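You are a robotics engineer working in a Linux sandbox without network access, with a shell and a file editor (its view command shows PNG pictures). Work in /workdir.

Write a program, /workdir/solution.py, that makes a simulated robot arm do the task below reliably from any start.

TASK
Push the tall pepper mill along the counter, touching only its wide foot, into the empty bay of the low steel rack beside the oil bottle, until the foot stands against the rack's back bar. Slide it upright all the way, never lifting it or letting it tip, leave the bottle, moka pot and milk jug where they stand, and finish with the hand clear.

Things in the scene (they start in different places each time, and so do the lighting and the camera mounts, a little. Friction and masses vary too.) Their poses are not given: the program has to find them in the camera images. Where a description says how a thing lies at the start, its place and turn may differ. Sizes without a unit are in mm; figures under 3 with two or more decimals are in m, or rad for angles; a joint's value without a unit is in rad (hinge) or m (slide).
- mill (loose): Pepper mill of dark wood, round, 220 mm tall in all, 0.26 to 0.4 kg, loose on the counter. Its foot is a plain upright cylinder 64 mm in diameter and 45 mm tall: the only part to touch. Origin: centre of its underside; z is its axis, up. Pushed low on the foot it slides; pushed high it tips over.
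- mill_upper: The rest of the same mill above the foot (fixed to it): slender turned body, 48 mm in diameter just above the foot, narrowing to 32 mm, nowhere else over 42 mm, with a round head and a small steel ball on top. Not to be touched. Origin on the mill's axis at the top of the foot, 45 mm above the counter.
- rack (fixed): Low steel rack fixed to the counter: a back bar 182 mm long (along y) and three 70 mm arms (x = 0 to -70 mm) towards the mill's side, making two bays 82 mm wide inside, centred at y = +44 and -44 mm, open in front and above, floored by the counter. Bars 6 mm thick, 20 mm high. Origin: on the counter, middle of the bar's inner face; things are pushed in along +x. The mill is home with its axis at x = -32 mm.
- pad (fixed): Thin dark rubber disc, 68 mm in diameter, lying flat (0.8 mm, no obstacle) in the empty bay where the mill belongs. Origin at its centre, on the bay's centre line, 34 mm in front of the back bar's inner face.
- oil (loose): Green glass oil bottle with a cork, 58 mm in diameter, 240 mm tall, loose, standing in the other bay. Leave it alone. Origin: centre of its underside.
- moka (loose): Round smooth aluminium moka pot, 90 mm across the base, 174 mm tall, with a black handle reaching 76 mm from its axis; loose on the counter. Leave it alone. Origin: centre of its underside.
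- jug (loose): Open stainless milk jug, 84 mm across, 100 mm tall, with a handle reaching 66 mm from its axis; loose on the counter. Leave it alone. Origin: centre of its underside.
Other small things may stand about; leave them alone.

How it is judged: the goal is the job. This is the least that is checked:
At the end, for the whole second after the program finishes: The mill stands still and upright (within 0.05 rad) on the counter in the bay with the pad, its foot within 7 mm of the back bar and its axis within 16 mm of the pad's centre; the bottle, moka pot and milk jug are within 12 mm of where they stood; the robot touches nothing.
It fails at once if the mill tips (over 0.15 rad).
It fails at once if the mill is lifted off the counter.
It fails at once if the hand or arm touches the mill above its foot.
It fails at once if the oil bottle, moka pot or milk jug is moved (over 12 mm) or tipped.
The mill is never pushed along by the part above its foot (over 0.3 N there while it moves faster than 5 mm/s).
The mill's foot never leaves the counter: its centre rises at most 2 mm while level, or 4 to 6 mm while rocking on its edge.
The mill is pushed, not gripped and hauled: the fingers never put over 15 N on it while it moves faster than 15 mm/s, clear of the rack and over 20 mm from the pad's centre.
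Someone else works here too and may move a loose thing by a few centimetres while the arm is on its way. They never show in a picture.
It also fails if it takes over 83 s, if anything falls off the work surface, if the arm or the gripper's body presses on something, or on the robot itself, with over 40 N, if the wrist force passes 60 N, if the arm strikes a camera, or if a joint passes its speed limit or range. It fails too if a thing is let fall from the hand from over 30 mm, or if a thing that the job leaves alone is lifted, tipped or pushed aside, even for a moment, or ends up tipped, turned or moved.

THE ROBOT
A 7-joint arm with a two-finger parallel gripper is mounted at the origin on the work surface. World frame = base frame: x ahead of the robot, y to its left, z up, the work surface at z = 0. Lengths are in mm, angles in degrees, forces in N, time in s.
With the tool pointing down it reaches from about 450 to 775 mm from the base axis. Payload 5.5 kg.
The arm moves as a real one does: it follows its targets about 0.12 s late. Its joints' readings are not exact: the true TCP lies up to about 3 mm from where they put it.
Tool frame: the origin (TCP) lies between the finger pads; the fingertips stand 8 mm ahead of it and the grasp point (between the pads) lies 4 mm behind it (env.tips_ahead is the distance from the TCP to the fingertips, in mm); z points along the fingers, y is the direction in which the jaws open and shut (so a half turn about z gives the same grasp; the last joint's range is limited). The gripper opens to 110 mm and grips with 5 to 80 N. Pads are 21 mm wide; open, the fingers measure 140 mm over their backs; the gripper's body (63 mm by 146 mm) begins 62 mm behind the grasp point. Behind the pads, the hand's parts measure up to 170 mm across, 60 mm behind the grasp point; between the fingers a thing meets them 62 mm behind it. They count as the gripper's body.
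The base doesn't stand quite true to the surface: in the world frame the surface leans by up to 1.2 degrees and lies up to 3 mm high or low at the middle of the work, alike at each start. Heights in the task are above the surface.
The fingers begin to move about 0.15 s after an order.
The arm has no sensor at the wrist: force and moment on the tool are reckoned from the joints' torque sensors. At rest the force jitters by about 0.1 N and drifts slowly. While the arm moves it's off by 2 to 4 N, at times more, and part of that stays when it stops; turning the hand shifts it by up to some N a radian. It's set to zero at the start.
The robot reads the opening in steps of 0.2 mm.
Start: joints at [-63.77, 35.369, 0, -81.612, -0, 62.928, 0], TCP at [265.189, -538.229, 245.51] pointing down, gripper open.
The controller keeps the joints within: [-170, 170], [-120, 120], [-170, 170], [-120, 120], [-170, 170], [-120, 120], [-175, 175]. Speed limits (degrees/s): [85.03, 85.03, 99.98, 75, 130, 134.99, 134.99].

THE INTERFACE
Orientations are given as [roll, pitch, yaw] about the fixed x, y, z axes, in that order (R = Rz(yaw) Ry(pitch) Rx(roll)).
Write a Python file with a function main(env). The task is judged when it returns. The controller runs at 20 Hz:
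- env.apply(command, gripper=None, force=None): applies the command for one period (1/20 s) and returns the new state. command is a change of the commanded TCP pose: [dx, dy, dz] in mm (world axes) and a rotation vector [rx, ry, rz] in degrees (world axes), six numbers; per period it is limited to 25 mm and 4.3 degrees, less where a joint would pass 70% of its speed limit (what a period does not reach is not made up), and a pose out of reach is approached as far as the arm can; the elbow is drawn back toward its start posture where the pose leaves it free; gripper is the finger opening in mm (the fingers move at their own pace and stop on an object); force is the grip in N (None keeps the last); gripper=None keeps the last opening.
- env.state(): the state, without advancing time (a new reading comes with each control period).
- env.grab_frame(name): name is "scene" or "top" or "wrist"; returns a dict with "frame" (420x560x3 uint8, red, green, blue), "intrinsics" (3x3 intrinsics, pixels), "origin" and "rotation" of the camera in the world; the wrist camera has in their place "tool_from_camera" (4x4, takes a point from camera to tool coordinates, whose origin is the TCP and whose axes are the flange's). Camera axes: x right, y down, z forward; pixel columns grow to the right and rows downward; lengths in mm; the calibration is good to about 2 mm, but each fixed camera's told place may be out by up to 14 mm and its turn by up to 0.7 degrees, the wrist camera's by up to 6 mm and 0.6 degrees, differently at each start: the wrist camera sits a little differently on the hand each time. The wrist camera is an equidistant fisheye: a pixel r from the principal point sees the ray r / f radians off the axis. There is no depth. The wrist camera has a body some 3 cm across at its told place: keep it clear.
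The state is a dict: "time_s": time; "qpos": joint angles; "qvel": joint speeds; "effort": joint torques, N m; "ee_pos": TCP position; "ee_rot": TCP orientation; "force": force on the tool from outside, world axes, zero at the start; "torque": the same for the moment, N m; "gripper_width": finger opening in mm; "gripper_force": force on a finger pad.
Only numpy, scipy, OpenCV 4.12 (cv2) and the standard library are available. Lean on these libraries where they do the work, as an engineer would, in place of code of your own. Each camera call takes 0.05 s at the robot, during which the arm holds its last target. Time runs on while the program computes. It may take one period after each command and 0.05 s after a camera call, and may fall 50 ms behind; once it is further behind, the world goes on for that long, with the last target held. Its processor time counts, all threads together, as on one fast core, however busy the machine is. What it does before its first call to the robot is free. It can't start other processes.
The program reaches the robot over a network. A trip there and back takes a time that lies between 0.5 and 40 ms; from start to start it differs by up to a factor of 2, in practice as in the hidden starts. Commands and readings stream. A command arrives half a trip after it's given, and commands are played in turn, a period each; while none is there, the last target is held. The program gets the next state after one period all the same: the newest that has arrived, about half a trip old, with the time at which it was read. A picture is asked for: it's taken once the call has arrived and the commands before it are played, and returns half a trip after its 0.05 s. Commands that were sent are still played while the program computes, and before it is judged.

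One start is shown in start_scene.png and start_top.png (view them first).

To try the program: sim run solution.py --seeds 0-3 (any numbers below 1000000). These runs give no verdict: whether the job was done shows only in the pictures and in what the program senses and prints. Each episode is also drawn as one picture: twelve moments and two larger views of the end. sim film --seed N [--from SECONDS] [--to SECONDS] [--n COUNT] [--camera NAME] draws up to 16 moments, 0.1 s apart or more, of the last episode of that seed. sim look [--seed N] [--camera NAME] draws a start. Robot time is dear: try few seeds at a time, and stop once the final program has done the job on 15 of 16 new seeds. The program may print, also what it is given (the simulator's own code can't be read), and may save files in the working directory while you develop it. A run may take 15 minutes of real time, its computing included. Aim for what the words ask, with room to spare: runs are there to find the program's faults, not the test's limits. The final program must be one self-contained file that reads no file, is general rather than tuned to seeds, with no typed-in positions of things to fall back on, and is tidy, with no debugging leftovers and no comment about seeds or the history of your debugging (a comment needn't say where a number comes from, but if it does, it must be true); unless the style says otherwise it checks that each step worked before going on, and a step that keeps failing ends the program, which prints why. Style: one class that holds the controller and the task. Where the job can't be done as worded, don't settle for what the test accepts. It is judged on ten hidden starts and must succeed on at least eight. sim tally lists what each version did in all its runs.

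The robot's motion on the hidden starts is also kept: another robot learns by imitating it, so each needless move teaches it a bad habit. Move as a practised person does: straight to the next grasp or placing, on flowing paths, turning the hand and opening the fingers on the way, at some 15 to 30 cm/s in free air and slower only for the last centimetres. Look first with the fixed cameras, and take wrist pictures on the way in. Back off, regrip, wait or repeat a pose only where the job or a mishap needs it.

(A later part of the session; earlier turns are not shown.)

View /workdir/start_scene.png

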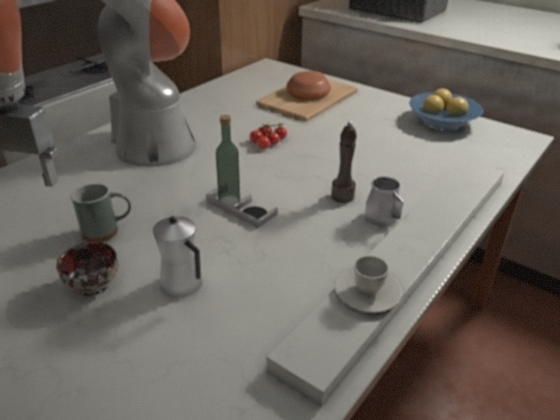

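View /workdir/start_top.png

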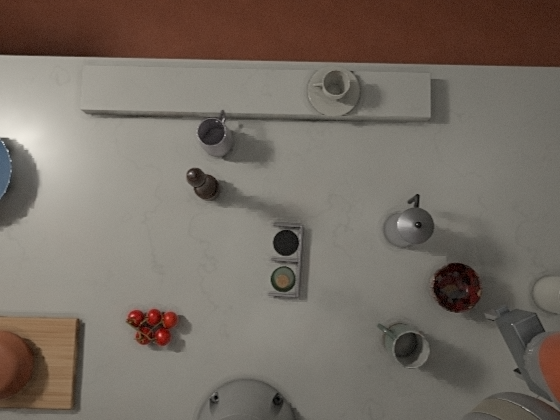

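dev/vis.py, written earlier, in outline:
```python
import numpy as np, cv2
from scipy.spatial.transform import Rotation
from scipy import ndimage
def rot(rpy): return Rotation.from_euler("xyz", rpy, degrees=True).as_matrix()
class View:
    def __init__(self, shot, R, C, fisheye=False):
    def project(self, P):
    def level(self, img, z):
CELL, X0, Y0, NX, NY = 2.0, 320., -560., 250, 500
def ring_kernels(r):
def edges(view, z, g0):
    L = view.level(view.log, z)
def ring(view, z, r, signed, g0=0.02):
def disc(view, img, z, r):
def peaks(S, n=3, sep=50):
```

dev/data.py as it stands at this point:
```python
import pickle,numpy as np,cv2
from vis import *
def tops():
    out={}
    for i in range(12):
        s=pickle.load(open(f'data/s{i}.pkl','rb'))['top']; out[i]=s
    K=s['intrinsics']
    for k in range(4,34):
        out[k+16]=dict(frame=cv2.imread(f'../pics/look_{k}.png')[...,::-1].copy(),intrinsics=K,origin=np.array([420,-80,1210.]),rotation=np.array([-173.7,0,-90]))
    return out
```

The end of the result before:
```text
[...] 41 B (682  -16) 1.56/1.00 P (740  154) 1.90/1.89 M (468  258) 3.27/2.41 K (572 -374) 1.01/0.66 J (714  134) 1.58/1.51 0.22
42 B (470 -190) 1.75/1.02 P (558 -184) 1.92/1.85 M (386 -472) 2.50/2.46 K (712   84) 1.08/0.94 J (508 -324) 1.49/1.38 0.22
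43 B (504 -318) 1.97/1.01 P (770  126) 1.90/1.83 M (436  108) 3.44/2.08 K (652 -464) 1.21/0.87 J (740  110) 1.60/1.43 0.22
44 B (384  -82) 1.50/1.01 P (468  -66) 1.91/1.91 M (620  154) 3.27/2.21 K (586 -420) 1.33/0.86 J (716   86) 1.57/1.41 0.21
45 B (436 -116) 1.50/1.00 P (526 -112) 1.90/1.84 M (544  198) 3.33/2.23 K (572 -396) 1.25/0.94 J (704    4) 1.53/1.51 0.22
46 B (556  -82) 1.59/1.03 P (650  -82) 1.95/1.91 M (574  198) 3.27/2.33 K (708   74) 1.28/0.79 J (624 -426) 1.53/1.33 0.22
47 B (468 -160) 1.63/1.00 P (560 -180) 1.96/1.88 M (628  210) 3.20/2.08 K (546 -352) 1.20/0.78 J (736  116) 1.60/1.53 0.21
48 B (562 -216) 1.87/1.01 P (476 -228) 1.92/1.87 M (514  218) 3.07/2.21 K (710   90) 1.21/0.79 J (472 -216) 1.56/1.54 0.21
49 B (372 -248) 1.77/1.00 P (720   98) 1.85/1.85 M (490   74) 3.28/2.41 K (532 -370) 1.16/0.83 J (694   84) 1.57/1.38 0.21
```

```bash
cd /workdir/dev; cat > t2.py <<'E'
from data import *
T=tops()
rows=[]
for k in (21,26,34,10,41,42):
    s=T[k]; v=View(s,rot(s['rotation']),s['origin'])
    sm=cv2.GaussianBlur(v.rgb,(0,0),1.0); lg=np.log(sm+10); lg-=np.median(lg[120:360:4,100:460:4].reshape(-1,3),0)
    c=lambda a:np.repeat(np.clip(a,0,255)[...,None],3,2)
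    rows.append(np.hstack([x[90:360,80:520] for x in (np.clip(v.rgb[...,::-1]*1.5,0,255),c(128+600*(lg[...,0]-lg[...,2])),c(128+600*(lg[...,0]-lg[...,1])),c(200+200*lg.mean(2)))]))
cv2.imwrite('o.png',np.vstack(rows).astype(np.uint8))
# moka / jug ring radius scans
M={0:(720,62),1:(538,-388),2:(716,44),3:(610,-404),4:(708,30),6:(714,106),7:(724,88),9:(710,48),11:(684,92)}
J={0:(536,-374),1:(708,38),2:(546,-352),3:(722,108),4:(602,-382),5:(708,118),7:(476,-376)}
def near(S,p,w=7):
    i,j=int((p[0]-X0)/2),int((p[1]-Y0)/2); s=S[j-w:j+w+1,i-w:i+w+1]; a,b=np.unravel_index(s.argmax(),s.shape); return s.max(),2*(b-w),2*(a-w)
V={k:View(T[k],rot(T[k]['rotation']),T[k]['origin']) for k in range(12)}
for nm,D,z,sg,rs in(('lid',M,148,False,range(37,45)),('base',M,3,False,range(42,49)),('rim',J,100,True,range(28,36)),('rimu',J,100,False,range(29,39)),('belly',J,25,False,range(39,45))):
    print(nm,[(r,round(np.mean([near(ring(V[k],z,r,sg),p)[0] for k,p in D.items()]).item(),2)) for r in rs])
for k,p in M.items(): print(k,near(ring(V[k],148,40,False),p),near(ring(V[k],167,7,True),p,3),near(ring(V[k],3,45,False),p,4))
E
python3 t2.py
```

View /workdir/dev/o.png

```text
lid [(37, 0.24), (38, 0.31), (39, 0.42), (40, 0.53), (41, 0.59), (42, 0.58), (43, 0.53), (44, 0.43)]
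base [(42, 0.51), (43, 0.52), (44, 0.52), (45, 0.52), (46, 0.52), (47, 0.52), (48, 0.51)]
rim [(28, 0.8), (29, 0.83), (30, 0.9), (31, 0.94), (32, 0.94), (33, 0.9), (34, 0.8), (35, 0.7)]
rimu [(29, 0.7), (30, 0.8), (31, 0.87), (32, 0.89), (33, 0.87), (34, 0.8), (35, 0.73), (36, 0.63), (37, 0.52), (38, 0.49)]
belly [(39, 0.54), (40, 0.59), (41, 0.61), (42, 0.63), (43, 0.63), (44, 0.62)]
0 (np.float32(0.56789273), np.int64(0), np.int64(0)) (np.float32(0.9051037), np.int64(0), np.int64(-2)) (np.float32(0.48390645), np.int64(-6), np.int64(2))
1 (np.float32(0.64713097), np.int64(0), np.int64(2)) (np.float32(0.8958696), np.int64(0), np.int64(0)) (np.float32(0.5206825), np.int64(-4), np.int64(4))
2 (np.float32(0.41968256), np.int64(2), np.int64(2)) (np.float32(0.90978587), np.int64(2), np.int64(0)) (np.float32(0.51732343), np.int64(-4), np.int64(-2))
3 (np.float32(0.5336598), np.int64(0), np.int64(0)) (np.float32(0.80221176), np.int64(0), np.int64(-2)) (np.float32(0.6085839), np.int64(0), np.int64(0))
4 (np.float32(0.5353364), np.int64(0), np.int64(0)) (np.float32(0.92548496), np.int64(2), np.int64(-2)) (np.float32(0.5079802), np.int64(-4), np.int64(-4))
6 (np.float32(0.6459695), np.int64(-2), np.int64(0)) (np.float32(0.9114343), np.int64(0), np.int64(0)) (np.float32(0.44176286), np.int64(-4), np.int64(4))
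7 (np.float32(0.5871303), np.int64(0), np.int64(0)) (np.float32(0.921273), np.int64(0), np.int64(-2)) (np.float32(0.5696279), np.int64(0), np.int64(4))
9 (np.float32(0.40673393), np.int64(0), np.int64(0)) (np.float32(0.89428294), np.int64(2), np.int64(-2)) (np.float32(0.47693148), np.int64(-6), np.int64(-8))
11 (np.float32(0.4534031), np.int64(-2), np.int64(0)) (np.float32(0.9261379), np.int64(0), np.int64(-2)) (np.float32(0.55206394), np.int64(-6), np.int64(-2))
```

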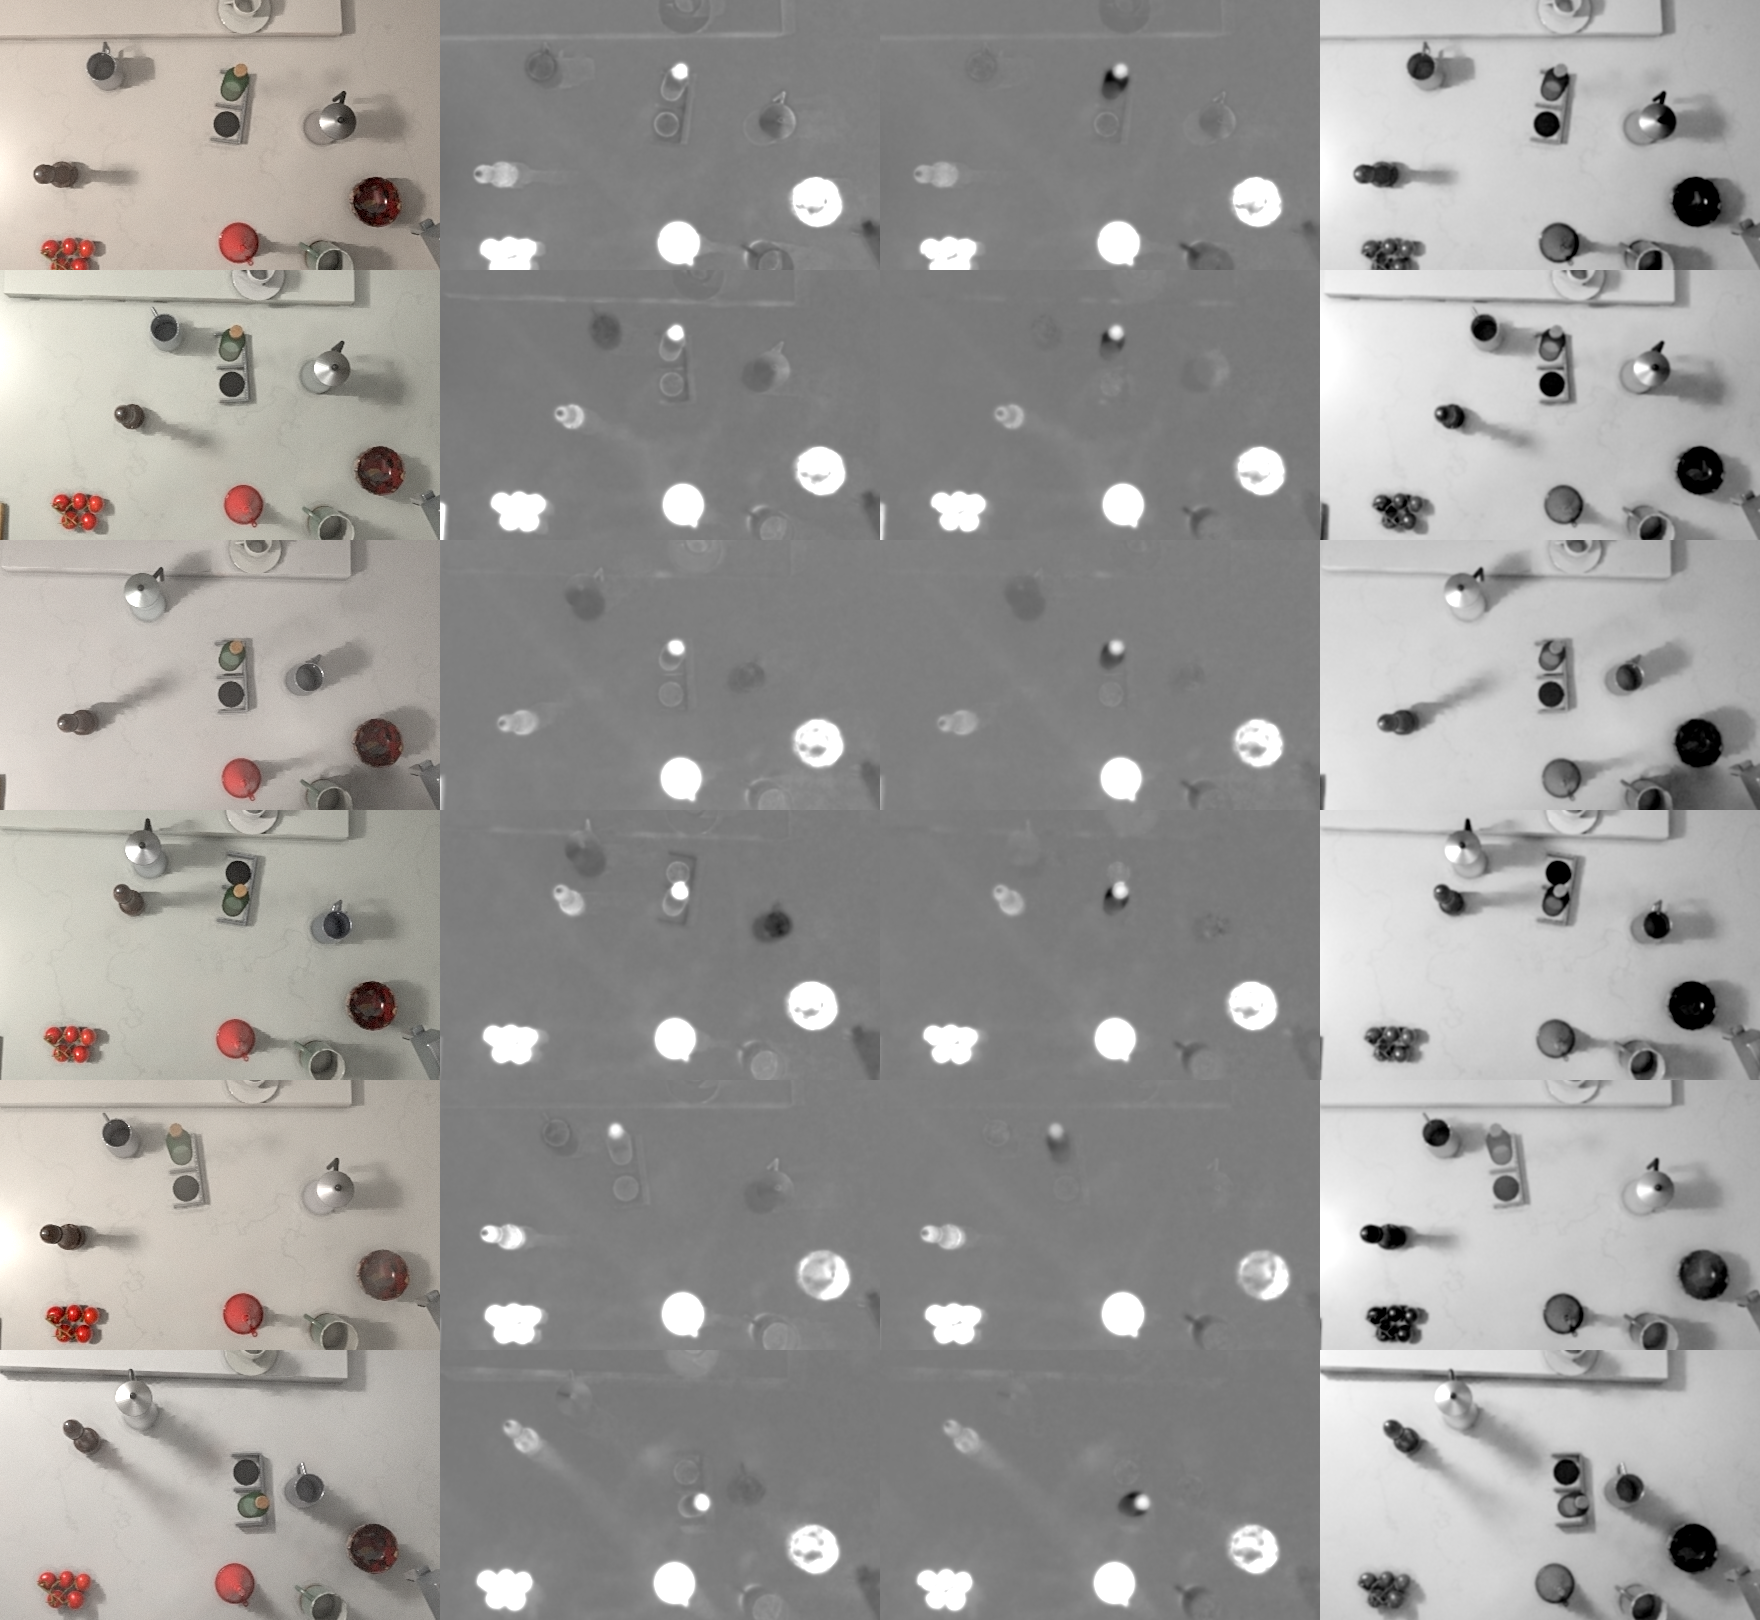

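```bash
cd /workdir; mkdir -p dev/looks; for k in $(seq 4 33); do cp pics/look_$k.png dev/looks/top_$((k+16)).png; done
for s in $(seq 50 139); do f=$(sim look --seed $s --camera top | sed 's/picture: //'); mv $f dev/looks/top_$s.png; done; ls dev/looks | wc -l
cd dev; cat > data.py <<'E'
import pickle,numpy as np,cv2,glob
def tops():
    out={}
    for i in range(12):
        s=pickle.load(open(f'data/s{i}.pkl','rb'))['top']; out[i]=s
    K=s['intrinsics']
    for k in sorted(int(f[10:-4]) for f in glob.glob('looks/top_*.png')):
        out[k]=dict(frame=cv2.imread(f'looks/top_{k}.png')[...,::-1].copy(),intrinsics=K,origin=np.array([420,-80,1210.]),rotation=np.array([-173.7,0,-90]))
    return out
E
cat > t3.py <<'E'
from data import *
from vis import *
T=tops()
GX,GY=np.meshgrid(X0+CELL*np.arange(NX),Y0+CELL*np.arange(NY))
def samp(img,uv): return cv2.remap(img,uv[...,0].astype(np.float32).reshape(-1,uv.shape[-2]),uv[...,1].astype(np.float32).reshape(-1,uv.shape[-2]),cv2.INTER_LINEAR,borderMode=cv2.BORDER_REPLICATE).reshape(uv.shape[:-1])
def bars(v,pad,yaw,side):
    f=np.array([np.cos(yaw),np.sin(yaw),0]); l=np.array([-f[1],f[0],0]); o=np.array([*pad,12.])
    t=np.arange(-9,9.1,1.)[:,None,None]; sc=0
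    for c,a,n,h in((37*f+44*side*l,l,f,88),(-44*side*l,f,l,33),(132*side*l,f,l,33)):
        P=o+c+t*n+np.linspace(-h,h,int(h/1.5))[None,:,None]*a
        g=np.diff(samp(v.log,v.project(P)),axis=0); g=g/np.sqrt(g*g+.02**2)
        sc+=h*(g.mean(1)**2).mean()
    return sc/154
L={}
for k,s in T.items():
    v=View(s,rot(s['rotation']),s['origin'])
    sm=cv2.GaussianBlur(v.rgb,(0,0),1.0); lg=np.log(sm+10); lg-=np.median(lg[120:360:4,100:460:4].reshape(-1,3),0)
    green=np.clip((lg[...,1]-np.maximum(lg[...,0],lg[...,2]))/0.06,0,1); warm=np.clip((lg[...,0]-lg[...,2])/0.08,0,1)
    dark=np.clip(-lg.mean(2)/0.35,0,1)
    red=np.clip((lg[...,0]-lg[...,1]-0.4)/0.3,0,1)
    B=peaks(disc(v,green,60,26)+disc(v,warm,238,10))
    d=np.hypot(GX-B[0][0],GY-B[0][1])
    P=peaks((ring(v,0,34,True,.04)+disc(v,dark,0,28))*(abs(d-88)<20))
    pad=np.array(P[0][:2]); b=np.array(B[0][:2])-pad; a=np.arctan2(b[1],b[0])
    R=[max((bars(v,pad,y,side),y,side) for y in a-side*np.pi/2+np.radians(np.arange(-12,12.1,.5))) for side in(1,-1)]
    sc,yaw,side=max(R); f=np.array([np.cos(yaw),np.sin(yaw)]); l=np.array([-f[1],f[0]])
    wood=dark*warm*(1-red)
    M=peaks(disc(v,wood,30,30)+disc(v,wood,190,18)+ring(v,40,32,True,.04)+ring(v,185,21,True,.04)-2*disc(v,warm,100,70))
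    K=peaks(ring(v,148,41.5,False,.008)+ring(v,167,7,True,.06))
    J=peaks((ring(v,100,31.5,True,.04)+.5*ring(v,25,42,False,.008))*(np.hypot(GX-pad[0],GY-pad[1])>60))
    rel=lambda p:np.array([(np.array(p[:2])-pad)@f,(np.array(p[:2])-pad)@l])
    near='K' if K[0][1]>J[0][1] else 'J'; N=K[0] if near=='K' else J[0]
    L[k]=dict(pad=pad,yaw=yaw,side=side,mill=np.array(M[0][:2]),moka=np.array(K[0][:2]),jug=np.array(J[0][:2]),oil=np.array(B[0][:2]))
    print('%3d'%k,'B%.2f/%.2f P%.2f/%.2f R%.2f/%.2f M%.2f/%.2f K%.2f/%.2f J%.2f/%.2f'%(B[0][2],B[1][2],P[0][2],P[1][2],sc,min(R)[0],M[0][2],M[1][2],K[0][2],K[1][2],J[0][2],J[1][2]),'pad',pad,'yaw %.0f'%np.degrees(yaw),'oil',rel(B[0]).round(),'mill',rel(M[0]).round(),near,rel(N).round(),N[:2])
pickle.dump(L,open('layouts.pkl','wb'))
E
python3 t3.py
```

```text
120
  0 B1.54/1.00 P1.95/1.03 R0.41/0.24 M2.52/2.31 K1.49/1.02 J1.23/1.00 pad [ 508. -138.] yaw 259 oil [ -5. -89.] mill [-360.  -27.] K [-238.  168.] (np.float64(720.0), np.float64(62.0))
  1 B1.58/1.04 P1.97/0.92 R0.45/0.32 M2.66/2.02 K1.51/1.06 J1.17/0.85 pad [588. -38.] yaw -78 oil [ -1. -92.] mill [-163.  108.] J [-50. 133.] (np.float64(708.0), np.float64(38.0))
  2 B1.57/1.05 P1.98/1.09 R0.43/0.29 M2.67/1.81 K1.42/1.06 J1.26/1.08 pad [ 622. -104.] yaw 261 oil [ -6. -90.] mill [-149. -176.] K [-162.   71.] (np.float64(718.0), np.float64(44.0))
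  3 B1.47/1.02 P1.98/1.18 R0.49/0.36 M2.84/2.54 K1.38/1.07 J1.23/1.08 pad [588. -92.] yaw 272 oil [ -5. -90.] mill [-225.   21.] J [-195.  142.] (np.float64(722.0), np.float64(108.0))
  4 B1.94/1.06 P1.96/1.15 R0.35/0.30 M2.53/1.80 K1.37/1.04 J1.25/0.85 pad [ 588. -236.] yaw 260 oil [ -4. -90.] mill [-408. -174.] K [-281.   71.] (np.float64(708.0), np.float64(28.0))
  5 B1.85/1.06 P1.95/1.06 R0.27/0.24 M2.72/1.59 K1.61/1.02 J1.19/1.02 pad [ 506. -152.] yaw 81 oil [  9. -84.] mill [373. 100.] J [ 298. -159.] (np.float64(708.0), np.float64(118.0))
  6 B1.72/1.00 P1.97/0.79 R0.24/0.20 M2.67/2.10 K1.57/1.00 J1.11/0.90 pad [468. -88.] yaw -92 oil [-1. 82.] mill [-292.   80.] K [-204.  238.] (np.float64(714.0), np.float64(106.0))
  7 B1.80/1.00 P1.97/1.23 R0.35/0.27 M2.91/2.07 K1.47/1.02 J1.28/1.00 pad [ 468. -216.] yaw 265 oil [ -8. -89.] mill [-363.   33.] K [-326.  227.] (np.float64(724.0), np.float64(88.0))
  8 B1.74/1.00 P1.98/1.00 R0.31/0.21 M2.45/2.11 K1.53/0.98 J1.25/0.86 pad [ 384. -180.] yaw -83 oil [-5. 89.] mill [-365.  168.] K [-217.  362.] (np.float64(718.0), np.float64(78.0))
  9 B1.70/1.04 P1.96/1.30 R0.30/0.22 M2.96/1.77 K1.34/0.95 J1.18/0.99 pad [ 514. -112.] yaw -84 oil [-5. 87.] mill [-284.   -2.] K [-138.  211.] (np.float64(710.0), np.float64(46.0))
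 10 B1.83/1.04 P1.92/1.15 R0.33/0.29 M2.65/1.52 K1.39/0.96 J1.24/0.92 pad [ 692. -170.] yaw 262 oil [ -5. -92.] mill [-254. -126.] K [-231.   -8.] (np.float64(718.0), np.float64(60.0))
 11 B2.00/1.02 P1.97/1.15 R0.29/0.22 M2.87/1.73 K1.44/1.13 J1.25/1.07 pad [ 552. -226.] yaw -101 oil [-1. 91.] mill [-298. -192.] K [-337.   71.] (np.float64(684.0), np.float64(92.0))
 20 B1.89/1.03 P1.98/1.20 R0.26/0.19 M2.87/1.86 K1.45/1.07 J1.15/1.07 pad [532. -90.] yaw -90 oil [-4. 82.] mill [-230.  -73.] K [-193.  171.] (np.float64(702.0), np.float64(104.0))
 21 B1.99/1.01 P1.97/1.01 R0.20/0.19 M2.41/1.58 K1.26/1.08 J1.15/0.80 pad [ 552. -134.] yaw 79 oil [  5. -87.] mill [361. 204.] J [323. -65.] (np.float64(680.0), np.float64(170.0))
 22 B2.00/1.00 P1.98/0.77 R0.26/0.16 M2.65/1.43 K1.63/1.09 J1.14/0.87 pad [ 532. -232.] yaw -86 oil [-6. 87.] mill [-364.   37.] J [-315.  170.] (np.float64(680.0), np.float64(94.0))
 23 B1.69/1.04 P1.96/1.08 R0.45/0.32 M2.57/2.14 K1.55/1.05 J1.22/0.89 pad [638. -80.] yaw 260 oil [ -2. -94.] mill [-279.  -65.] K [-146.   59.] (np.float64(720.0), np.float64(54.0))
 24 B1.49/1.02 P1.97/0.91 R0.44/0.28 M2.63/2.05 K1.38/1.04 J1.23/1.05 pad [ 512. -100.] yaw 269 oil [ -5. -88.] mill [-352.  -24.] K [-177.  177.] (np.float64(692.0), np.float64(74.0))
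 25 B1.63/1.00 P1.90/0.94 R0.34/0.27 M2.96/2.05 K1.53/1.00 J1.22/0.97 pad [ 616. -140.] yaw 269 oil [ -5. -90.] mill [-177.  -69.] K [-243.   83.] (np.float64(702.0), np.float64(102.0))
 26 B1.79/1.05 P1.96/1.33 R0.22/0.22 M2.69/1.78 K1.49/1.00 J1.23/1.01 pad [ 578. -148.] yaw -86 oil [-3. 82.] mill [-251.  -73.] J [-160.  134.] (np.float64(702.0), np.float64(20.0))
 27 B2.00/1.03 P1.97/1.30 R0.32/0.24 M2.92/1.66 K1.40/1.09 J1.18/1.05 pad [ 536. -296.] yaw 265 oil [ -8. -89.] mill [-385.  -94.] K [-404.  151.] (np.float64(724.0), np.float64(92.0))
 28 B1.66/1.00 P1.96/1.20 R0.37/0.27 M2.44/2.36 K1.54/0.97 J1.13/0.90 pad [ 486. -198.] yaw 259 oil [ -9. -89.] mill [-476.   25.] J [-331.  134.] (np.float64(682.0), np.float64(100.0))
 29 B1.96/1.02 P1.98/1.20 R0.31/0.24 M2.89/1.87 K1.56/1.11 J1.21/0.99 pad [ 610. -302.] yaw 266 oil [-11. -93.] mill [-412. -134.] K [-360.   45.] (np.float64(680.0), np.float64(54.0))
 30 B1.59/1.05 P1.97/1.00 R0.28/0.25 M2.91/1.82 K1.48/0.90 J1.20/1.02 pad [ 432. -182.] yaw -86 oil [-5. 89.] mill [-284.   39.] J [-251.  297.] (np.float64(710.0), np.float64(90.0))
 31 B2.00/1.02 P1.97/1.15 R0.33/0.25 M2.55/1.58 K1.44/1.08 J1.19/0.89 pad [ 538. -294.] yaw 269 oil [ -2. -86.] mill [-520.    7.] K [-343.  143.] (np.float64(688.0), np.float64(46.0))
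 32 B1.73/1.04 P1.98/1.33 R0.37/0.23 M2.87/1.89 K1.56/1.12 J1.20/1.05 pad [494. -38.] yaw -92 oil [-4. 84.] mill [-154.   43.] K [-118.  219.] (np.float64(718.0), np.float64(70.0))
 33 B1.64/1.03 P1.98/1.15 R0.32/0.28 M2.65/2.33 K1.57/1.14 J1.23/1.05 pad [ 542. -170.] yaw 263 oil [ -7. -93.] mill [-346.   49.] K [-275.  170.] (np.float64(742.0), np.float64(84.0))
 34 B1.78/1.01 P1.94/0.99 R0.22/0.20 M2.41/1.87 K1.42/0.97 J1.25/0.87 pad [ 476. -146.] yaw -88 oil [-4. 84.] mill [-369.  -56.] K [-202.  241.] (np.float64(708.0), np.float64(66.0))
 35 B1.91/1.16 P1.96/1.19 R0.28/0.27 M2.75/1.66 K1.40/0.93 J1.10/1.01 pad [ 430. -284.] yaw 98 oil [ 14. -91.] mill [ 270. -177.] J [ 311. -300.] (np.float64(684.0), np.float64(66.0))
 36 B1.59/1.02 P1.97/0.97 R0.30/0.23 M2.88/2.19 K1.54/1.06 J1.18/1.01 pad [ 508. -130.] yaw 268 oil [ -2. -90.] mill [-259.  -38.] J [-210.  204.] (np.float64(720.0), np.float64(72.0))
 37 B2.00/1.00 P1.96/1.23 R0.28/0.25 M3.01/1.68 K1.51/1.10 J1.20/1.02 pad [ 548. -286.] yaw -84 oil [ -7. -88.] mill [-414. -103.] K [-320.  195.] (np.float64(710.0), np.float64(52.0))
 38 B1.89/1.01 P1.95/1.18 R0.32/0.30 M2.61/1.90 K1.41/0.96 J1.23/0.94 pad [ 410. -252.] yaw 90 oil [ 10. -90.] mill [ 442. -115.] K [ 325. -329.] (np.float64(740.0), np.float64(72.0))
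 39 B1.89/1.01 P1.96/0.95 R0.28/0.19 M2.97/1.73 K1.39/1.02 J1.18/0.99 pad [ 372. -234.] yaw -87 oil [-5. 86.] mill [-345.  209.] K [-334.  371.] (np.float64(724.0), np.float64(120.0))
 40 B1.99/1.00 P1.95/0.93 R0.22/0.16 M2.75/1.65 K1.42/0.96 J1.23/0.89 pad [ 500. -208.] yaw -99 oil [-4. 83.] mill [-238.  -19.] J [-327.  161.] (np.float64(712.0), np.float64(88.0))
 41 B1.73/1.02 P1.95/1.33 R0.28/0.19 M2.76/1.79 K1.32/0.94 J1.16/0.88 pad [594. -30.] yaw -82 oil [-4. 89.] mill [-302.  -86.] J [-146.  141.] (np.float64(714.0), np.float64(134.0))
 42 B1.81/1.04 P1.95/1.24 R0.31/0.27 M2.48/1.88 K1.49/0.97 J1.15/0.85 pad [ 558. -184.] yaw -266 oil [ 2. 90.] mill [ 395. -101.] K [ 258. -170.] (np.float64(712.0), np.float64(84.0))
 43 B1.99/1.02 P1.98/1.29 R0.36/0.31 M2.95/1.81 K1.49/1.01 J1.16/1.08 pad [ 594. -310.] yaw -83 oil [ -5. -90.] mill [-434. -105.] J [-400.  195.] (np.float64(740.0), np.float64(110.0))
 44 B1.53/1.01 P1.97/0.97 R0.45/0.25 M2.64/2.32 K1.53/1.06 J1.25/1.01 pad [468. -66.] yaw -77 oil [ -4. -83.] mill [-186.  204.] J [-94. 275.] (np.float64(716.0), np.float64(86.0))
 45 B1.54/1.00 P1.99/0.99 R0.34/0.27 M2.74/2.28 K1.55/1.12 J1.16/1.07 pad [ 526. -112.] yaw -83 oil [ -9. -90.] mill [-306.   54.] J [-94. 190.] (np.float64(704.0), np.float64(4.0))
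 46 B1.66/1.04 P1.97/1.17 R0.39/0.23 M2.63/1.88 K1.52/1.01 J1.24/0.86 pad [650. -82.] yaw 274 oil [ -6. -96.] mill [-284.  -59.] K [-150.   67.] (np.float64(708.0), np.float64(72.0))
 47 B1.66/1.00 P1.98/1.20 R0.37/0.28 M2.64/2.14 K1.53/0.98 J1.22/1.04 pad [ 560. -180.] yaw 263 oil [-10. -94.] mill [-396.   17.] J [-316.  136.] (np.float64(736.0), np.float64(116.0))
 48 B1.93/1.01 P1.98/1.12 R0.28/0.19 M2.56/1.83 K1.50/0.92 J1.22/0.88 pad [ 476. -228.] yaw -87 oil [-8. 84.] mill [-444.   58.] K [-307.  248.] (np.float64(710.0), np.float64(90.0))
 49 B1.85/1.01 P1.97/1.33 R0.30/0.24 M3.00/1.93 K1.42/1.10 J1.14/1.01 pad [ 458. -250.] yaw 274 oil [-10. -83.] mill [-321.   56.] J [-315.  260.] (np.float64(694.0), np.float64(84.0))
 50 B1.57/1.01 P1.98/1.13 R0.48/0.27 M2.62/2.18 K1.47/0.99 J1.16/0.96 pad [610. -76.] yaw -79 oil [ -9. -96.] mill [-276.  -52.] K [-96. 130.] (np.float64(718.0), np.float64(44.0))
 51 B1.98/1.03 P1.96/1.19 R0.21/0.17 M2.74/1.70 K1.44/1.10 J1.30/1.04 pad [ 522. -142.] yaw -97 oil [-2. 78.] mill [-287.  -39.] K [-240.  142.] (np.float64(694.0), np.float64(78.0))
 52 B1.67/1.02 P1.95/1.13 R0.35/0.26 M2.68/1.80 K1.44/1.02 J1.19/0.93 pad [ 534. -164.] yaw 259 oil [ -3. -92.] mill [-454. -182.] J [-275.  101.] (np.float64(684.0), np.float64(88.0))
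 53 B1.66/1.01 P1.98/1.62 R0.34/0.28 M2.43/2.06 K1.50/1.02 J1.26/1.08 pad [ 464. -100.] yaw -79 oil [-4. 84.] mill [-128.   93.] K [-111.  305.] (np.float64(742.0), np.float64(68.0))
 54 B1.92/1.00 P1.96/1.06 R0.28/0.19 M2.83/1.54 K1.37/0.86 J1.21/1.00 pad [ 390. -266.] yaw -88 oil [-7. 86.] mill [-354.  175.] K [-304.  332.] (np.float64(710.0), np.float64(50.0))
 55 B1.63/1.05 P1.96/1.59 R0.34/0.26 M2.95/2.04 K1.40/0.99 J1.21/1.02 pad [486. -52.] yaw -97 oil [ 1. 81.] mill [-127.  106.] J [-230.  229.] (np.float64(740.0), np.float64(150.0))
 56 B1.58/1.02 P1.97/1.05 R0.50/0.29 M2.56/2.51 K1.43/1.01 J1.25/1.09 pad [604. -80.] yaw -83 oil [ -6. -92.] mill [-364.   20.] K [-146.  135.] (np.float64(720.0), np.float64(82.0))
 57 B2.00/1.03 P1.98/1.24 R0.25/0.25 M2.56/1.45 K1.58/1.01 J1.26/0.97 pad [ 618. -186.] yaw 84 oil [  6. -94.] mill [219.   3.] K [374. -58.] (np.float64(714.0), np.float64(180.0))
 58 B1.69/1.01 P1.95/1.01 R0.33/0.26 M2.96/1.73 K1.53/0.93 J1.18/0.96 pad [ 406. -168.] yaw -98 oil [-6. 88.] mill [-250.   56.] J [-258.  273.] (np.float64(712.0), np.float64(50.0))
 59 B1.81/1.00 P1.98/1.19 R0.27/0.20 M2.19/1.80 K1.39/0.99 J1.10/0.74 pad [ 374. -170.] yaw -94 oil [-4. 88.] mill [-454.  256.] J [-271.  305.] (np.float64(696.0), np.float64(80.0))
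 60 B1.91/1.00 P1.96/0.93 R0.29/0.24 M2.64/1.79 K1.46/1.01 J1.16/0.92 pad [ 496. -262.] yaw -80 oil [-10. -86.] mill [-298.  157.] J [-296.  260.] (np.float64(698.0), np.float64(76.0))
 61 B1.99/1.02 P1.98/1.15 R0.22/0.17 M2.48/1.83 K1.58/0.94 J1.26/1.09 pad [ 576. -204.] yaw -85 oil [-1. 90.] mill [-233. -126.] J [-240.  166.] (np.float64(722.0), np.float64(48.0))
 62 B1.98/1.02 P1.97/1.17 R0.20/0.15 M2.52/1.70 K1.38/1.04 J1.17/0.83 pad [ 576. -156.] yaw -95 oil [-5. 82.] mill [-345.  -32.] J [-253.   91.] (np.float64(688.0), np.float64(88.0))
 63 B1.74/1.01 P1.98/0.67 R0.32/0.22 M2.65/2.15 K1.54/0.96 J0.94/0.94 pad [616. -92.] yaw 272 oil [ -3. -96.] mill [-330.   -5.] J [-318.  -12.] (np.float64(596.0), np.float64(226.0))
 64 B1.99/1.06 P1.97/1.16 R0.27/0.24 M2.55/1.77 K1.54/1.08 J1.23/0.78 pad [ 532. -174.] yaw 84 oil [  9. -84.] mill [457. 151.] J [ 293. -162.] (np.float64(724.0), np.float64(100.0))
 65 B2.00/1.19 P1.98/0.74 R0.15/0.12 M2.63/1.79 K1.50/0.99 J1.08/1.05 pad [ 496. -258.] yaw -108 oil [-17.  85.] mill [-342.   45.] K [-424.  119.] (np.float64(738.0), np.float64(110.0))
 66 B2.00/1.04 P1.98/1.36 R0.40/0.29 M2.68/1.89 K1.46/0.97 J1.19/0.92 pad [598. -96.] yaw -87 oil [-2. 84.] mill [-264.  -30.] J [-174.  100.] (np.float64(690.0), np.float64(82.0))
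 67 B1.96/1.00 P1.96/1.09 R0.30/0.26 M2.64/1.79 K1.60/0.88 J1.24/0.93 pad [ 478. -262.] yaw 265 oil [ -8. -89.] mill [-439.   56.] J [-361.  189.] (np.float64(700.0), np.float64(80.0))
 68 B1.56/1.02 P1.97/1.71 R0.38/0.28 M2.56/2.18 K1.43/0.96 J1.12/0.93 pad [574. -70.] yaw -85 oil [ -5. -90.] mill [-104. -122.] J [-136.  146.] (np.float64(708.0), np.float64(78.0))
 69 B1.78/1.05 P1.94/1.01 R0.32/0.29 M2.56/1.68 K1.50/0.98 J1.25/0.94 pad [ 686. -180.] yaw -85 oil [ -4. -92.] mill [-282.  -10.] K [-175.   41.] (np.float64(712.0), np.float64(-2.0))
 70 B1.96/1.00 P1.96/1.11 R0.32/0.24 M2.83/1.73 K1.53/0.88 J1.20/1.13 pad [ 578. -238.] yaw -80 oil [ -8. -90.] mill [-274.  -57.] J [-234.  182.] (np.float64(716.0), np.float64(24.0))
 71 B1.89/1.03 P1.92/0.94 R0.25/0.20 M2.40/1.84 K1.47/0.83 J1.06/0.84 pad [ 498. -270.] yaw -87 oil [-3. 86.] mill [-473.   71.] K [-304.  254.] (np.float64(734.0), np.float64(48.0))
 72 B1.60/1.03 P1.97/1.11 R0.41/0.34 M2.89/2.14 K1.52/0.92 J1.17/0.99 pad [ 566. -140.] yaw 260 oil [ -5. -90.] mill [-236. -163.] K [-258.   73.] (np.float64(682.0), np.float64(102.0))
 73 B1.80/1.01 P1.97/1.35 R0.40/0.21 M2.86/1.87 K1.42/1.06 J1.20/0.99 pad [ 470. -110.] yaw -80 oil [-6. 80.] mill [-159.   29.] J [-111.  260.] (np.float64(706.0), np.float64(46.0))
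 74 B1.94/1.03 P1.98/1.24 R0.36/0.27 M2.99/1.68 K1.47/1.02 J1.20/1.08 pad [ 594. -152.] yaw -87 oil [-5. 94.] mill [-252.  -63.] K [-197.  135.] (np.float64(718.0), np.float64(52.0))
 75 B1.62/1.00 P1.97/0.91 R0.38/0.20 M2.63/2.62 K1.50/1.00 J1.28/1.10 pad [ 468. -132.] yaw -84 oil [ -7. -86.] mill [-391.  -30.] K [-171.  257.] (np.float64(706.0), np.float64(64.0))
 76 B1.50/1.03 P1.97/1.16 R0.32/0.24 M2.97/2.23 K1.61/0.98 J1.23/1.02 pad [ 458. -118.] yaw -85 oil [-7. 89.] mill [-163.   97.] K [-187.  274.] (np.float64(716.0), np.float64(90.0))
 77 B1.99/1.02 P1.94/1.22 R0.29/0.26 M2.92/1.56 K1.57/1.00 J1.29/1.02 pad [ 664. -252.] yaw 265 oil [ -6. -93.] mill [-309. -168.] K [-367.   -2.] (np.float64(692.0), np.float64(114.0))
 78 B1.92/1.03 P1.98/1.03 R0.40/0.34 M2.75/1.43 K1.49/1.02 J1.20/0.94 pad [ 666. -210.] yaw -82 oil [ -9. -92.] mill [-472.   62.] J [-257.  111.] (np.float64(740.0), np.float64(60.0))
 79 B1.91/1.01 P1.82/1.20 R0.31/0.30 M2.50/1.42 K1.48/0.88 J1.07/0.80 pad [ 696. -154.] yaw 258 oil [ -5. -95.] mill [-403. -256.] J [-206.  -52.] (np.float64(686.0), np.float64(58.0))
 80 B1.70/1.05 P1.97/1.13 R0.36/0.26 M2.55/2.01 K1.59/1.09 J1.18/0.86 pad [ 594. -188.] yaw 271 oil [ -8. -92.] mill [-401. -119.] J [-289.  142.] (np.float64(730.0), np.float64(104.0))
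 81 B1.98/1.02 P1.93/1.06 R0.36/0.35 M2.52/1.75 K1.46/0.99 J1.17/0.90 pad [ 686. -242.] yaw -85 oil [ -5. -90.] mill [-441. -134.] K [-351.   53.] (np.float64(710.0), np.float64(112.0))
 82 B1.71/1.02 P1.97/1.00 R0.31/0.25 M2.87/1.86 K1.45/1.02 J1.23/1.01 pad [ 504. -194.] yaw -80 oil [ -7. -88.] mill [-201.   83.] K [-208.  244.] (np.float64(710.0), np.float64(52.0))
 83 B1.71/1.02 P1.96/1.00 R0.35/0.27 M2.65/1.77 K1.46/0.87 J1.19/0.92 pad [ 646. -146.] yaw 267 oil [ -5. -92.] mill [-224. -107.] J [-235.   81.] (np.float64(740.0), np.float64(84.0))
 84 B1.96/1.06 P1.97/0.97 R0.26/0.19 M2.60/1.73 K1.50/1.23 J1.25/0.85 pad [ 612. -160.] yaw -82 oil [-3. 81.] mill [-421.  -77.] J [-199.  163.] (np.float64(746.0), np.float64(60.0))
 85 B1.92/1.02 P1.91/1.06 R0.22/0.22 M2.56/1.65 K1.42/0.93 J1.22/0.82 pad [ 624. -212.] yaw 271 oil [ -7. -92.] mill [-516.   13.] K [-273.   80.] (np.float64(700.0), np.float64(62.0))
 86 B1.91/1.01 P1.96/1.11 R0.31/0.26 M2.75/1.75 K1.44/0.91 J1.17/0.90 pad [ 486. -268.] yaw 268 oil [ -8. -86.] mill [-425.   68.] J [-365.  205.] (np.float64(706.0), np.float64(88.0))
 87 B1.63/1.02 P1.98/1.02 R0.44/0.25 M2.63/2.43 K1.44/1.01 J1.24/1.05 pad [452. -72.] yaw -90 oil [-2. 80.] mill [-308.  -48.] J [-118.  270.] (np.float64(722.0), np.float64(46.0))
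 88 B1.48/1.03 P1.97/1.04 R0.46/0.33 M2.53/2.32 K1.42/1.04 J1.22/1.07 pad [ 532. -100.] yaw 274 oil [ -7. -88.] mill [-302.  -63.] J [-219.  198.] (np.float64(712.0), np.float64(134.0))
 89 B1.80/1.01 P1.97/1.27 R0.29/0.26 M3.04/1.91 K1.53/1.05 J1.27/1.09 pad [ 480. -222.] yaw 258 oil [ -5. -89.] mill [-298.   -3.] K [-296.  170.] (np.float64(708.0), np.float64(32.0))
 90 B1.96/1.03 P1.96/1.05 R0.20/0.16 M2.40/1.54 K1.47/0.87 J1.14/0.77 pad [ 562. -158.] yaw -92 oil [-7. 86.] mill [-439. -112.] J [-294.  109.] (np.float64(680.0), np.float64(132.0))
 91 B1.93/1.02 P1.98/1.14 R0.33/0.19 M2.80/1.99 K1.47/1.00 J1.24/1.05 pad [ 568. -128.] yaw -94 oil [-4. 80.] mill [-163.  -51.] K [-249.  139.] (np.float64(726.0), np.float64(110.0))
 92 B1.98/1.01 P1.96/1.15 R0.32/0.26 M2.53/1.62 K1.47/0.97 J1.10/0.79 pad [ 620. -296.] yaw 267 oil [ -2. -86.] mill [-555.  -31.] K [-366.   67.] (np.float64(706.0), np.float64(66.0))
 93 B1.96/1.02 P1.95/0.99 R0.20/0.14 M2.47/1.72 K1.44/0.93 J1.14/0.81 pad [ 538. -178.] yaw -92 oil [-2. 86.] mill [-410.  -71.] K [-320.  156.] (np.float64(702.0), np.float64(138.0))
 94 B1.89/1.05 P1.98/1.34 R0.35/0.22 M2.58/1.96 K1.42/1.02 J1.20/0.90 pad [556. -40.] yaw -102 oil [ 3. 82.] mill [-261. -178.] K [-152.  137.] (np.float64(722.0), np.float64(80.0))
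 95 B1.94/1.01 P1.98/1.25 R0.22/0.19 M2.61/1.76 K1.39/0.96 J1.26/0.94 pad [518. -80.] yaw -94 oil [-1. 86.] mill [-173.   53.] K [-194.  199.] (np.float64(732.0), np.float64(98.0))
 96 B1.45/1.02 P1.97/0.85 R0.45/0.28 M2.99/2.24 K1.54/0.91 J1.17/1.06 pad [ 528. -110.] yaw 270 oil [ -6. -88.] mill [-204.   24.] J [-192.  158.] (np.float64(686.0), np.float64(82.0))
 97 B1.66/1.00 P1.97/0.91 R0.26/0.22 M2.59/1.87 K1.55/0.92 J1.20/1.02 pad [582. -96.] yaw -78 oil [ -3. -96.] mill [-319.   -6.] K [-182.  152.] (np.float64(692.0), np.float64(114.0))
 98 B1.84/1.03 P1.94/0.96 R0.26/0.22 M2.25/1.75 K1.43/0.91 J1.20/1.11 pad [ 514. -218.] yaw 82 oil [  3. -92.] mill [263. -87.] K [ 333. -168.] (np.float64(728.0), np.float64(88.0))
 99 B1.91/1.01 P1.95/0.94 R0.32/0.25 M2.97/1.77 K1.56/1.07 J1.18/1.15 pad [ 382. -246.] yaw -81 oil [-6. 86.] mill [-264.  123.] J [-295.  396.] (np.float64(724.0), np.float64(110.0))
100 B1.78/1.01 P1.95/0.87 R0.29/0.19 M2.52/1.80 K1.45/0.99 J1.18/0.89 pad [ 462. -102.] yaw -99 oil [-3. 81.] mill [-297.  -58.] J [-239.  227.] (np.float64(724.0), np.float64(98.0))
101 B1.98/1.02 P1.83/1.24 R0.33/0.26 M2.72/1.38 K1.37/1.08 J1.18/0.89 pad [ 736. -130.] yaw 272 oil [  -7. -100.] mill [-248. -121.] K [-204.   14.] (np.float64(744.0), np.float64(74.0))
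102 B1.91/1.01 P1.92/0.91 R0.30/0.27 M2.54/1.56 K1.48/1.01 J1.24/0.83 pad [ 670. -194.] yaw 267 oil [ -6. -90.] mill [-397. -156.] J [-323.    6.] (np.float64(692.0), np.float64(128.0))
103 B1.79/1.01 P1.97/1.14 R0.35/0.25 M2.77/1.89 K1.56/1.00 J1.15/1.05 pad [ 438. -200.] yaw -81 oil [-9. 84.] mill [-357.   95.] J [-248.  323.] (np.float64(718.0), np.float64(96.0))
104 B1.96/1.02 P1.98/0.96 R0.27/0.19 M2.62/1.69 K1.69/1.06 J1.22/0.79 pad [ 488. -186.] yaw -99 oil [-6. 82.] mill [-428.  101.] K [-294.  165.] (np.float64(696.0), np.float64(80.0))
105 B1.60/1.04 P1.98/1.00 R0.41/0.28 M2.74/2.02 K1.47/0.99 J1.25/0.97 pad [ 590. -108.] yaw 269 oil [ -5. -92.] mill [-271.  -99.] J [-198.  127.] (np.float64(720.0), np.float64(88.0))
106 B1.93/1.02 P1.97/1.06 R0.31/0.25 M2.83/1.63 K1.57/1.06 J1.18/1.11 pad [ 450. -256.] yaw -89 oil [-9. 84.] mill [-344.  -21.] J [-342.  269.] (np.float64(714.0), np.float64(90.0))
107 B1.96/1.00 P1.96/0.97 R0.32/0.23 M2.67/1.81 K1.46/0.95 J1.20/1.02 pad [ 512. -256.] yaw 276 oil [ -8. -88.] mill [-342.   63.] K [-280.  222.] (np.float64(706.0), np.float64(44.0))
108 B1.87/1.02 P1.98/0.96 R0.33/0.26 M2.61/1.65 K1.53/1.11 J1.21/0.89 pad [ 544. -260.] yaw 265 oil [ -9. -89.] mill [-515. -134.] K [-324.  127.] (np.float64(698.0), np.float64(52.0))
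109 B1.93/1.03 P1.98/0.93 R0.22/0.17 M2.71/1.63 K1.40/0.93 J1.20/1.00 pad [ 500. -148.] yaw -95 oil [-1. 84.] mill [-297.   80.] K [-208.  218.] (np.float64(734.0), np.float64(42.0))
110 B1.97/1.03 P1.98/0.99 R0.26/0.21 M2.49/1.94 K1.52/1.11 J1.24/0.93 pad [ 486. -224.] yaw -90 oil [-6. 84.] mill [-436.  -49.] J [-302.  232.] (np.float64(718.0), np.float64(78.0))
111 B1.99/1.05 P1.97/1.18 R0.29/0.24 M2.51/1.68 K1.35/1.04 J1.26/0.88 pad [ 524. -260.] yaw -85 oil [ 0. 86.] mill [-493.   32.] K [-367.  223.] (np.float64(712.0), np.float64(126.0))
112 B1.98/1.02 P1.97/1.24 R0.26/0.20 M2.64/1.75 K1.45/0.94 J1.26/0.87 pad [ 458. -246.] yaw -102 oil [-8. 84.] mill [-498.   29.] K [-379.  192.] (np.float64(726.0), np.float64(84.0))
113 B1.44/1.00 P1.96/1.17 R0.37/0.24 M2.59/2.43 K1.44/0.97 J1.19/0.96 pad [ 462. -138.] yaw 273 oil [ -7. -86.] mill [-347.   65.] J [-159.  267.] (np.float64(720.0), np.float64(36.0))
114 B1.99/1.04 P1.98/1.28 R0.27/0.23 M2.56/1.91 K1.40/0.97 J1.14/0.84 pad [ 566. -248.] yaw -86 oil [-5. 86.] mill [-485.   65.] K [-305.  190.] (np.float64(736.0), np.float64(68.0))
115 B1.96/1.00 P1.98/1.20 R0.31/0.29 M2.54/2.13 K1.39/1.01 J1.16/0.88 pad [ 614. -240.] yaw -82 oil [-10. -94.] mill [-504. -129.] J [-332.  187.] (np.float64(750.0), np.float64(116.0))
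116 B1.74/1.04 P1.96/0.83 R0.31/0.29 M2.54/1.83 K1.48/0.89 J1.08/0.87 pad [ 630. -124.] yaw -258 oil [ 7. 95.] mill [366.  15.] K [ 176. -129.] (np.float64(718.0), np.float64(76.0))
117 B1.68/1.00 P1.98/1.10 R0.33/0.21 M2.68/2.36 K1.47/0.98 J1.20/1.09 pad [ 536. -150.] yaw 268 oil [ -6. -90.] mill [-311.   75.] K [-223.  159.] (np.float64(704.0), np.float64(66.0))
118 B1.62/1.03 P1.97/1.20 R0.46/0.35 M2.84/2.25 K1.46/1.08 J1.23/1.06 pad [600. -74.] yaw 265 oil [  2. -94.] mill [-152.  -34.] K [-202.   86.] (np.float64(702.0), np.float64(120.0))
119 B2.00/1.00 P1.98/1.08 R0.18/0.14 M2.94/1.67 K1.46/1.05 J1.17/1.00 pad [ 554. -274.] yaw -98 oil [-3. 89.] mill [-337. -137.] J [-323.  102.] (np.float64(702.0), np.float64(30.0))
120 B2.00/1.01 P1.98/0.99 R0.22/0.18 M2.80/1.53 K1.59/1.06 J1.17/1.06 pad [ 550. -246.] yaw -86 oil [-2. 86.] mill [-312.  -47.] K [-282.  155.] (np.float64(686.0), np.float64(46.0))
121 B1.45/1.01 P1.96/1.10 R0.38/0.28 M2.46/2.38 K1.45/1.03 J1.25/1.00 pad [ 454. -106.] yaw 273 oil [ -7. -86.] mill [-246.  108.] K [-212.  230.] (np.float64(672.0), np.float64(118.0))
122 B1.93/1.04 P1.95/0.96 R0.21/0.14 M2.57/1.61 K1.51/0.82 J1.13/0.79 pad [ 496. -230.] yaw -95 oil [-6. 84.] mill [-484.   43.] J [-254.  205.] (np.float64(724.0), np.float64(4.0))
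123 B1.54/1.03 P1.96/0.85 R0.41/0.29 M2.63/2.14 K1.52/0.94 J1.27/0.95 pad [ 526. -114.] yaw 263 oil [ -4. -87.] mill [-390.  -20.] K [-243.  150.] (np.float64(704.0), np.float64(110.0))
124 B1.96/1.06 P1.97/1.42 R0.36/0.24 M2.61/1.80 K1.53/1.01 J1.18/0.88 pad [550. -88.] yaw -84 oil [-1. 81.] mill [-227.   63.] J [-98. 190.] (np.float64(728.0), np.float64(30.0))
125 B1.67/1.00 P1.96/0.97 R0.36/0.29 M2.50/1.56 K1.39/0.91 J1.19/0.83 pad [ 670. -148.] yaw 265 oil [ -5. -95.] mill [-357. -111.] J [-207.   26.] (np.float64(716.0), np.float64(56.0))
126 B1.86/1.03 P1.96/0.90 R0.25/0.19 M2.57/1.98 K1.56/1.05 J1.28/0.93 pad [ 544. -108.] yaw -79 oil [-6. 83.] mill [-297.    5.] K [-120.  214.] (np.float64(730.0), np.float64(52.0))
127 B1.72/1.04 P1.96/0.83 R0.31/0.24 M2.93/1.85 K1.43/0.98 J1.31/1.05 pad [ 458. -122.] yaw -81 oil [-1. 83.] mill [-239.  117.] J [-176.  266.] (np.float64(694.0), np.float64(92.0))
128 B1.83/1.00 P1.96/0.94 R0.30/0.20 M2.41/1.74 K1.57/1.01 J1.22/0.87 pad [ 448. -188.] yaw -93 oil [-6. 80.] mill [-406.   80.] J [-309.  242.] (np.float64(704.0), np.float64(110.0))
129 B1.99/1.02 P1.97/1.23 R0.31/0.20 M2.90/1.73 K1.49/1.05 J1.18/1.05 pad [ 496. -314.] yaw -80 oil [ -6. -88.] mill [-456.   42.] J [-333.  245.] (np.float64(676.0), np.float64(58.0))
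130 B1.85/1.04 P1.96/0.97 R0.32/0.19 M2.54/1.81 K1.42/1.00 J1.16/0.78 pad [ 412. -194.] yaw -93 oil [-6. 84.] mill [-488.   -0.] K [-346.  252.] (np.float64(680.0), np.float64(140.0))
131 B1.98/1.05 P1.97/1.28 R0.36/0.21 M2.83/1.92 K1.46/1.03 J1.18/0.99 pad [ 556. -120.] yaw -99 oil [-4. 82.] mill [-173.   18.] J [-184.  144.] (np.float64(726.0), np.float64(40.0))
132 B1.84/1.03 P1.98/1.01 R0.37/0.26 M2.67/1.69 K1.53/0.98 J1.21/0.97 pad [ 430. -186.] yaw -79 oil [-5. 89.] mill [-414.  124.] K [-240.  288.] (np.float64(668.0), np.float64(104.0))
133 B1.44/1.00 P1.95/1.15 R0.39/0.24 M2.35/2.33 K1.44/1.01 J1.15/0.98 pad [ 476. -124.] yaw -87 oil [ -2. -86.] mill [-286.  -34.] J [-123.  220.] (np.float64(690.0), np.float64(10.0))
134 B1.72/1.00 P1.94/1.04 R0.29/0.24 M2.52/1.65 K1.45/0.93 J1.20/0.81 pad [ 416. -200.] yaw -83 oil [-4. 87.] mill [-437.  171.] J [-183.  306.] (np.float64(698.0), np.float64(18.0))
135 B1.73/1.02 P1.96/1.23 R0.28/0.26 M2.81/1.66 K1.55/0.97 J1.18/1.02 pad [ 500. -110.] yaw -79 oil [-5. 89.] mill [-206.   60.] J [-130.  246.] (np.float64(716.0), np.float64(66.0))
136 B1.72/1.04 P1.96/1.14 R0.28/0.22 M2.63/1.68 K1.50/1.10 J1.19/0.94 pad [ 588. -166.] yaw 268 oil [ -6. -96.] mill [-345.   13.] J [-276.  130.] (np.float64(730.0), np.float64(104.0))
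137 B1.71/1.03 P1.96/1.31 R0.32/0.26 M2.97/1.93 K1.55/1.00 J1.26/1.14 pad [506. -88.] yaw -86 oil [-2. 84.] mill [-105.  -43.] K [-139.  198.] (np.float64(694.0), np.float64(64.0))
138 B1.54/1.04 P1.95/1.15 R0.34/0.28 M2.75/2.49 K1.38/0.90 J1.22/1.00 pad [584. -38.] yaw -79 oil [ -2. -93.] mill [-177. -101.] K [-152.  149.] (np.float64(700.0), np.float64(140.0))
139 B1.98/1.01 P1.95/1.19 R0.25/0.23 M2.67/1.65 K1.52/1.05 J1.29/0.98 pad [ 610. -284.] yaw 258 oil [ -4. -91.] mill [-410. -210.] K [-371.   10.] (np.float64(694.0), np.float64(78.0))
```

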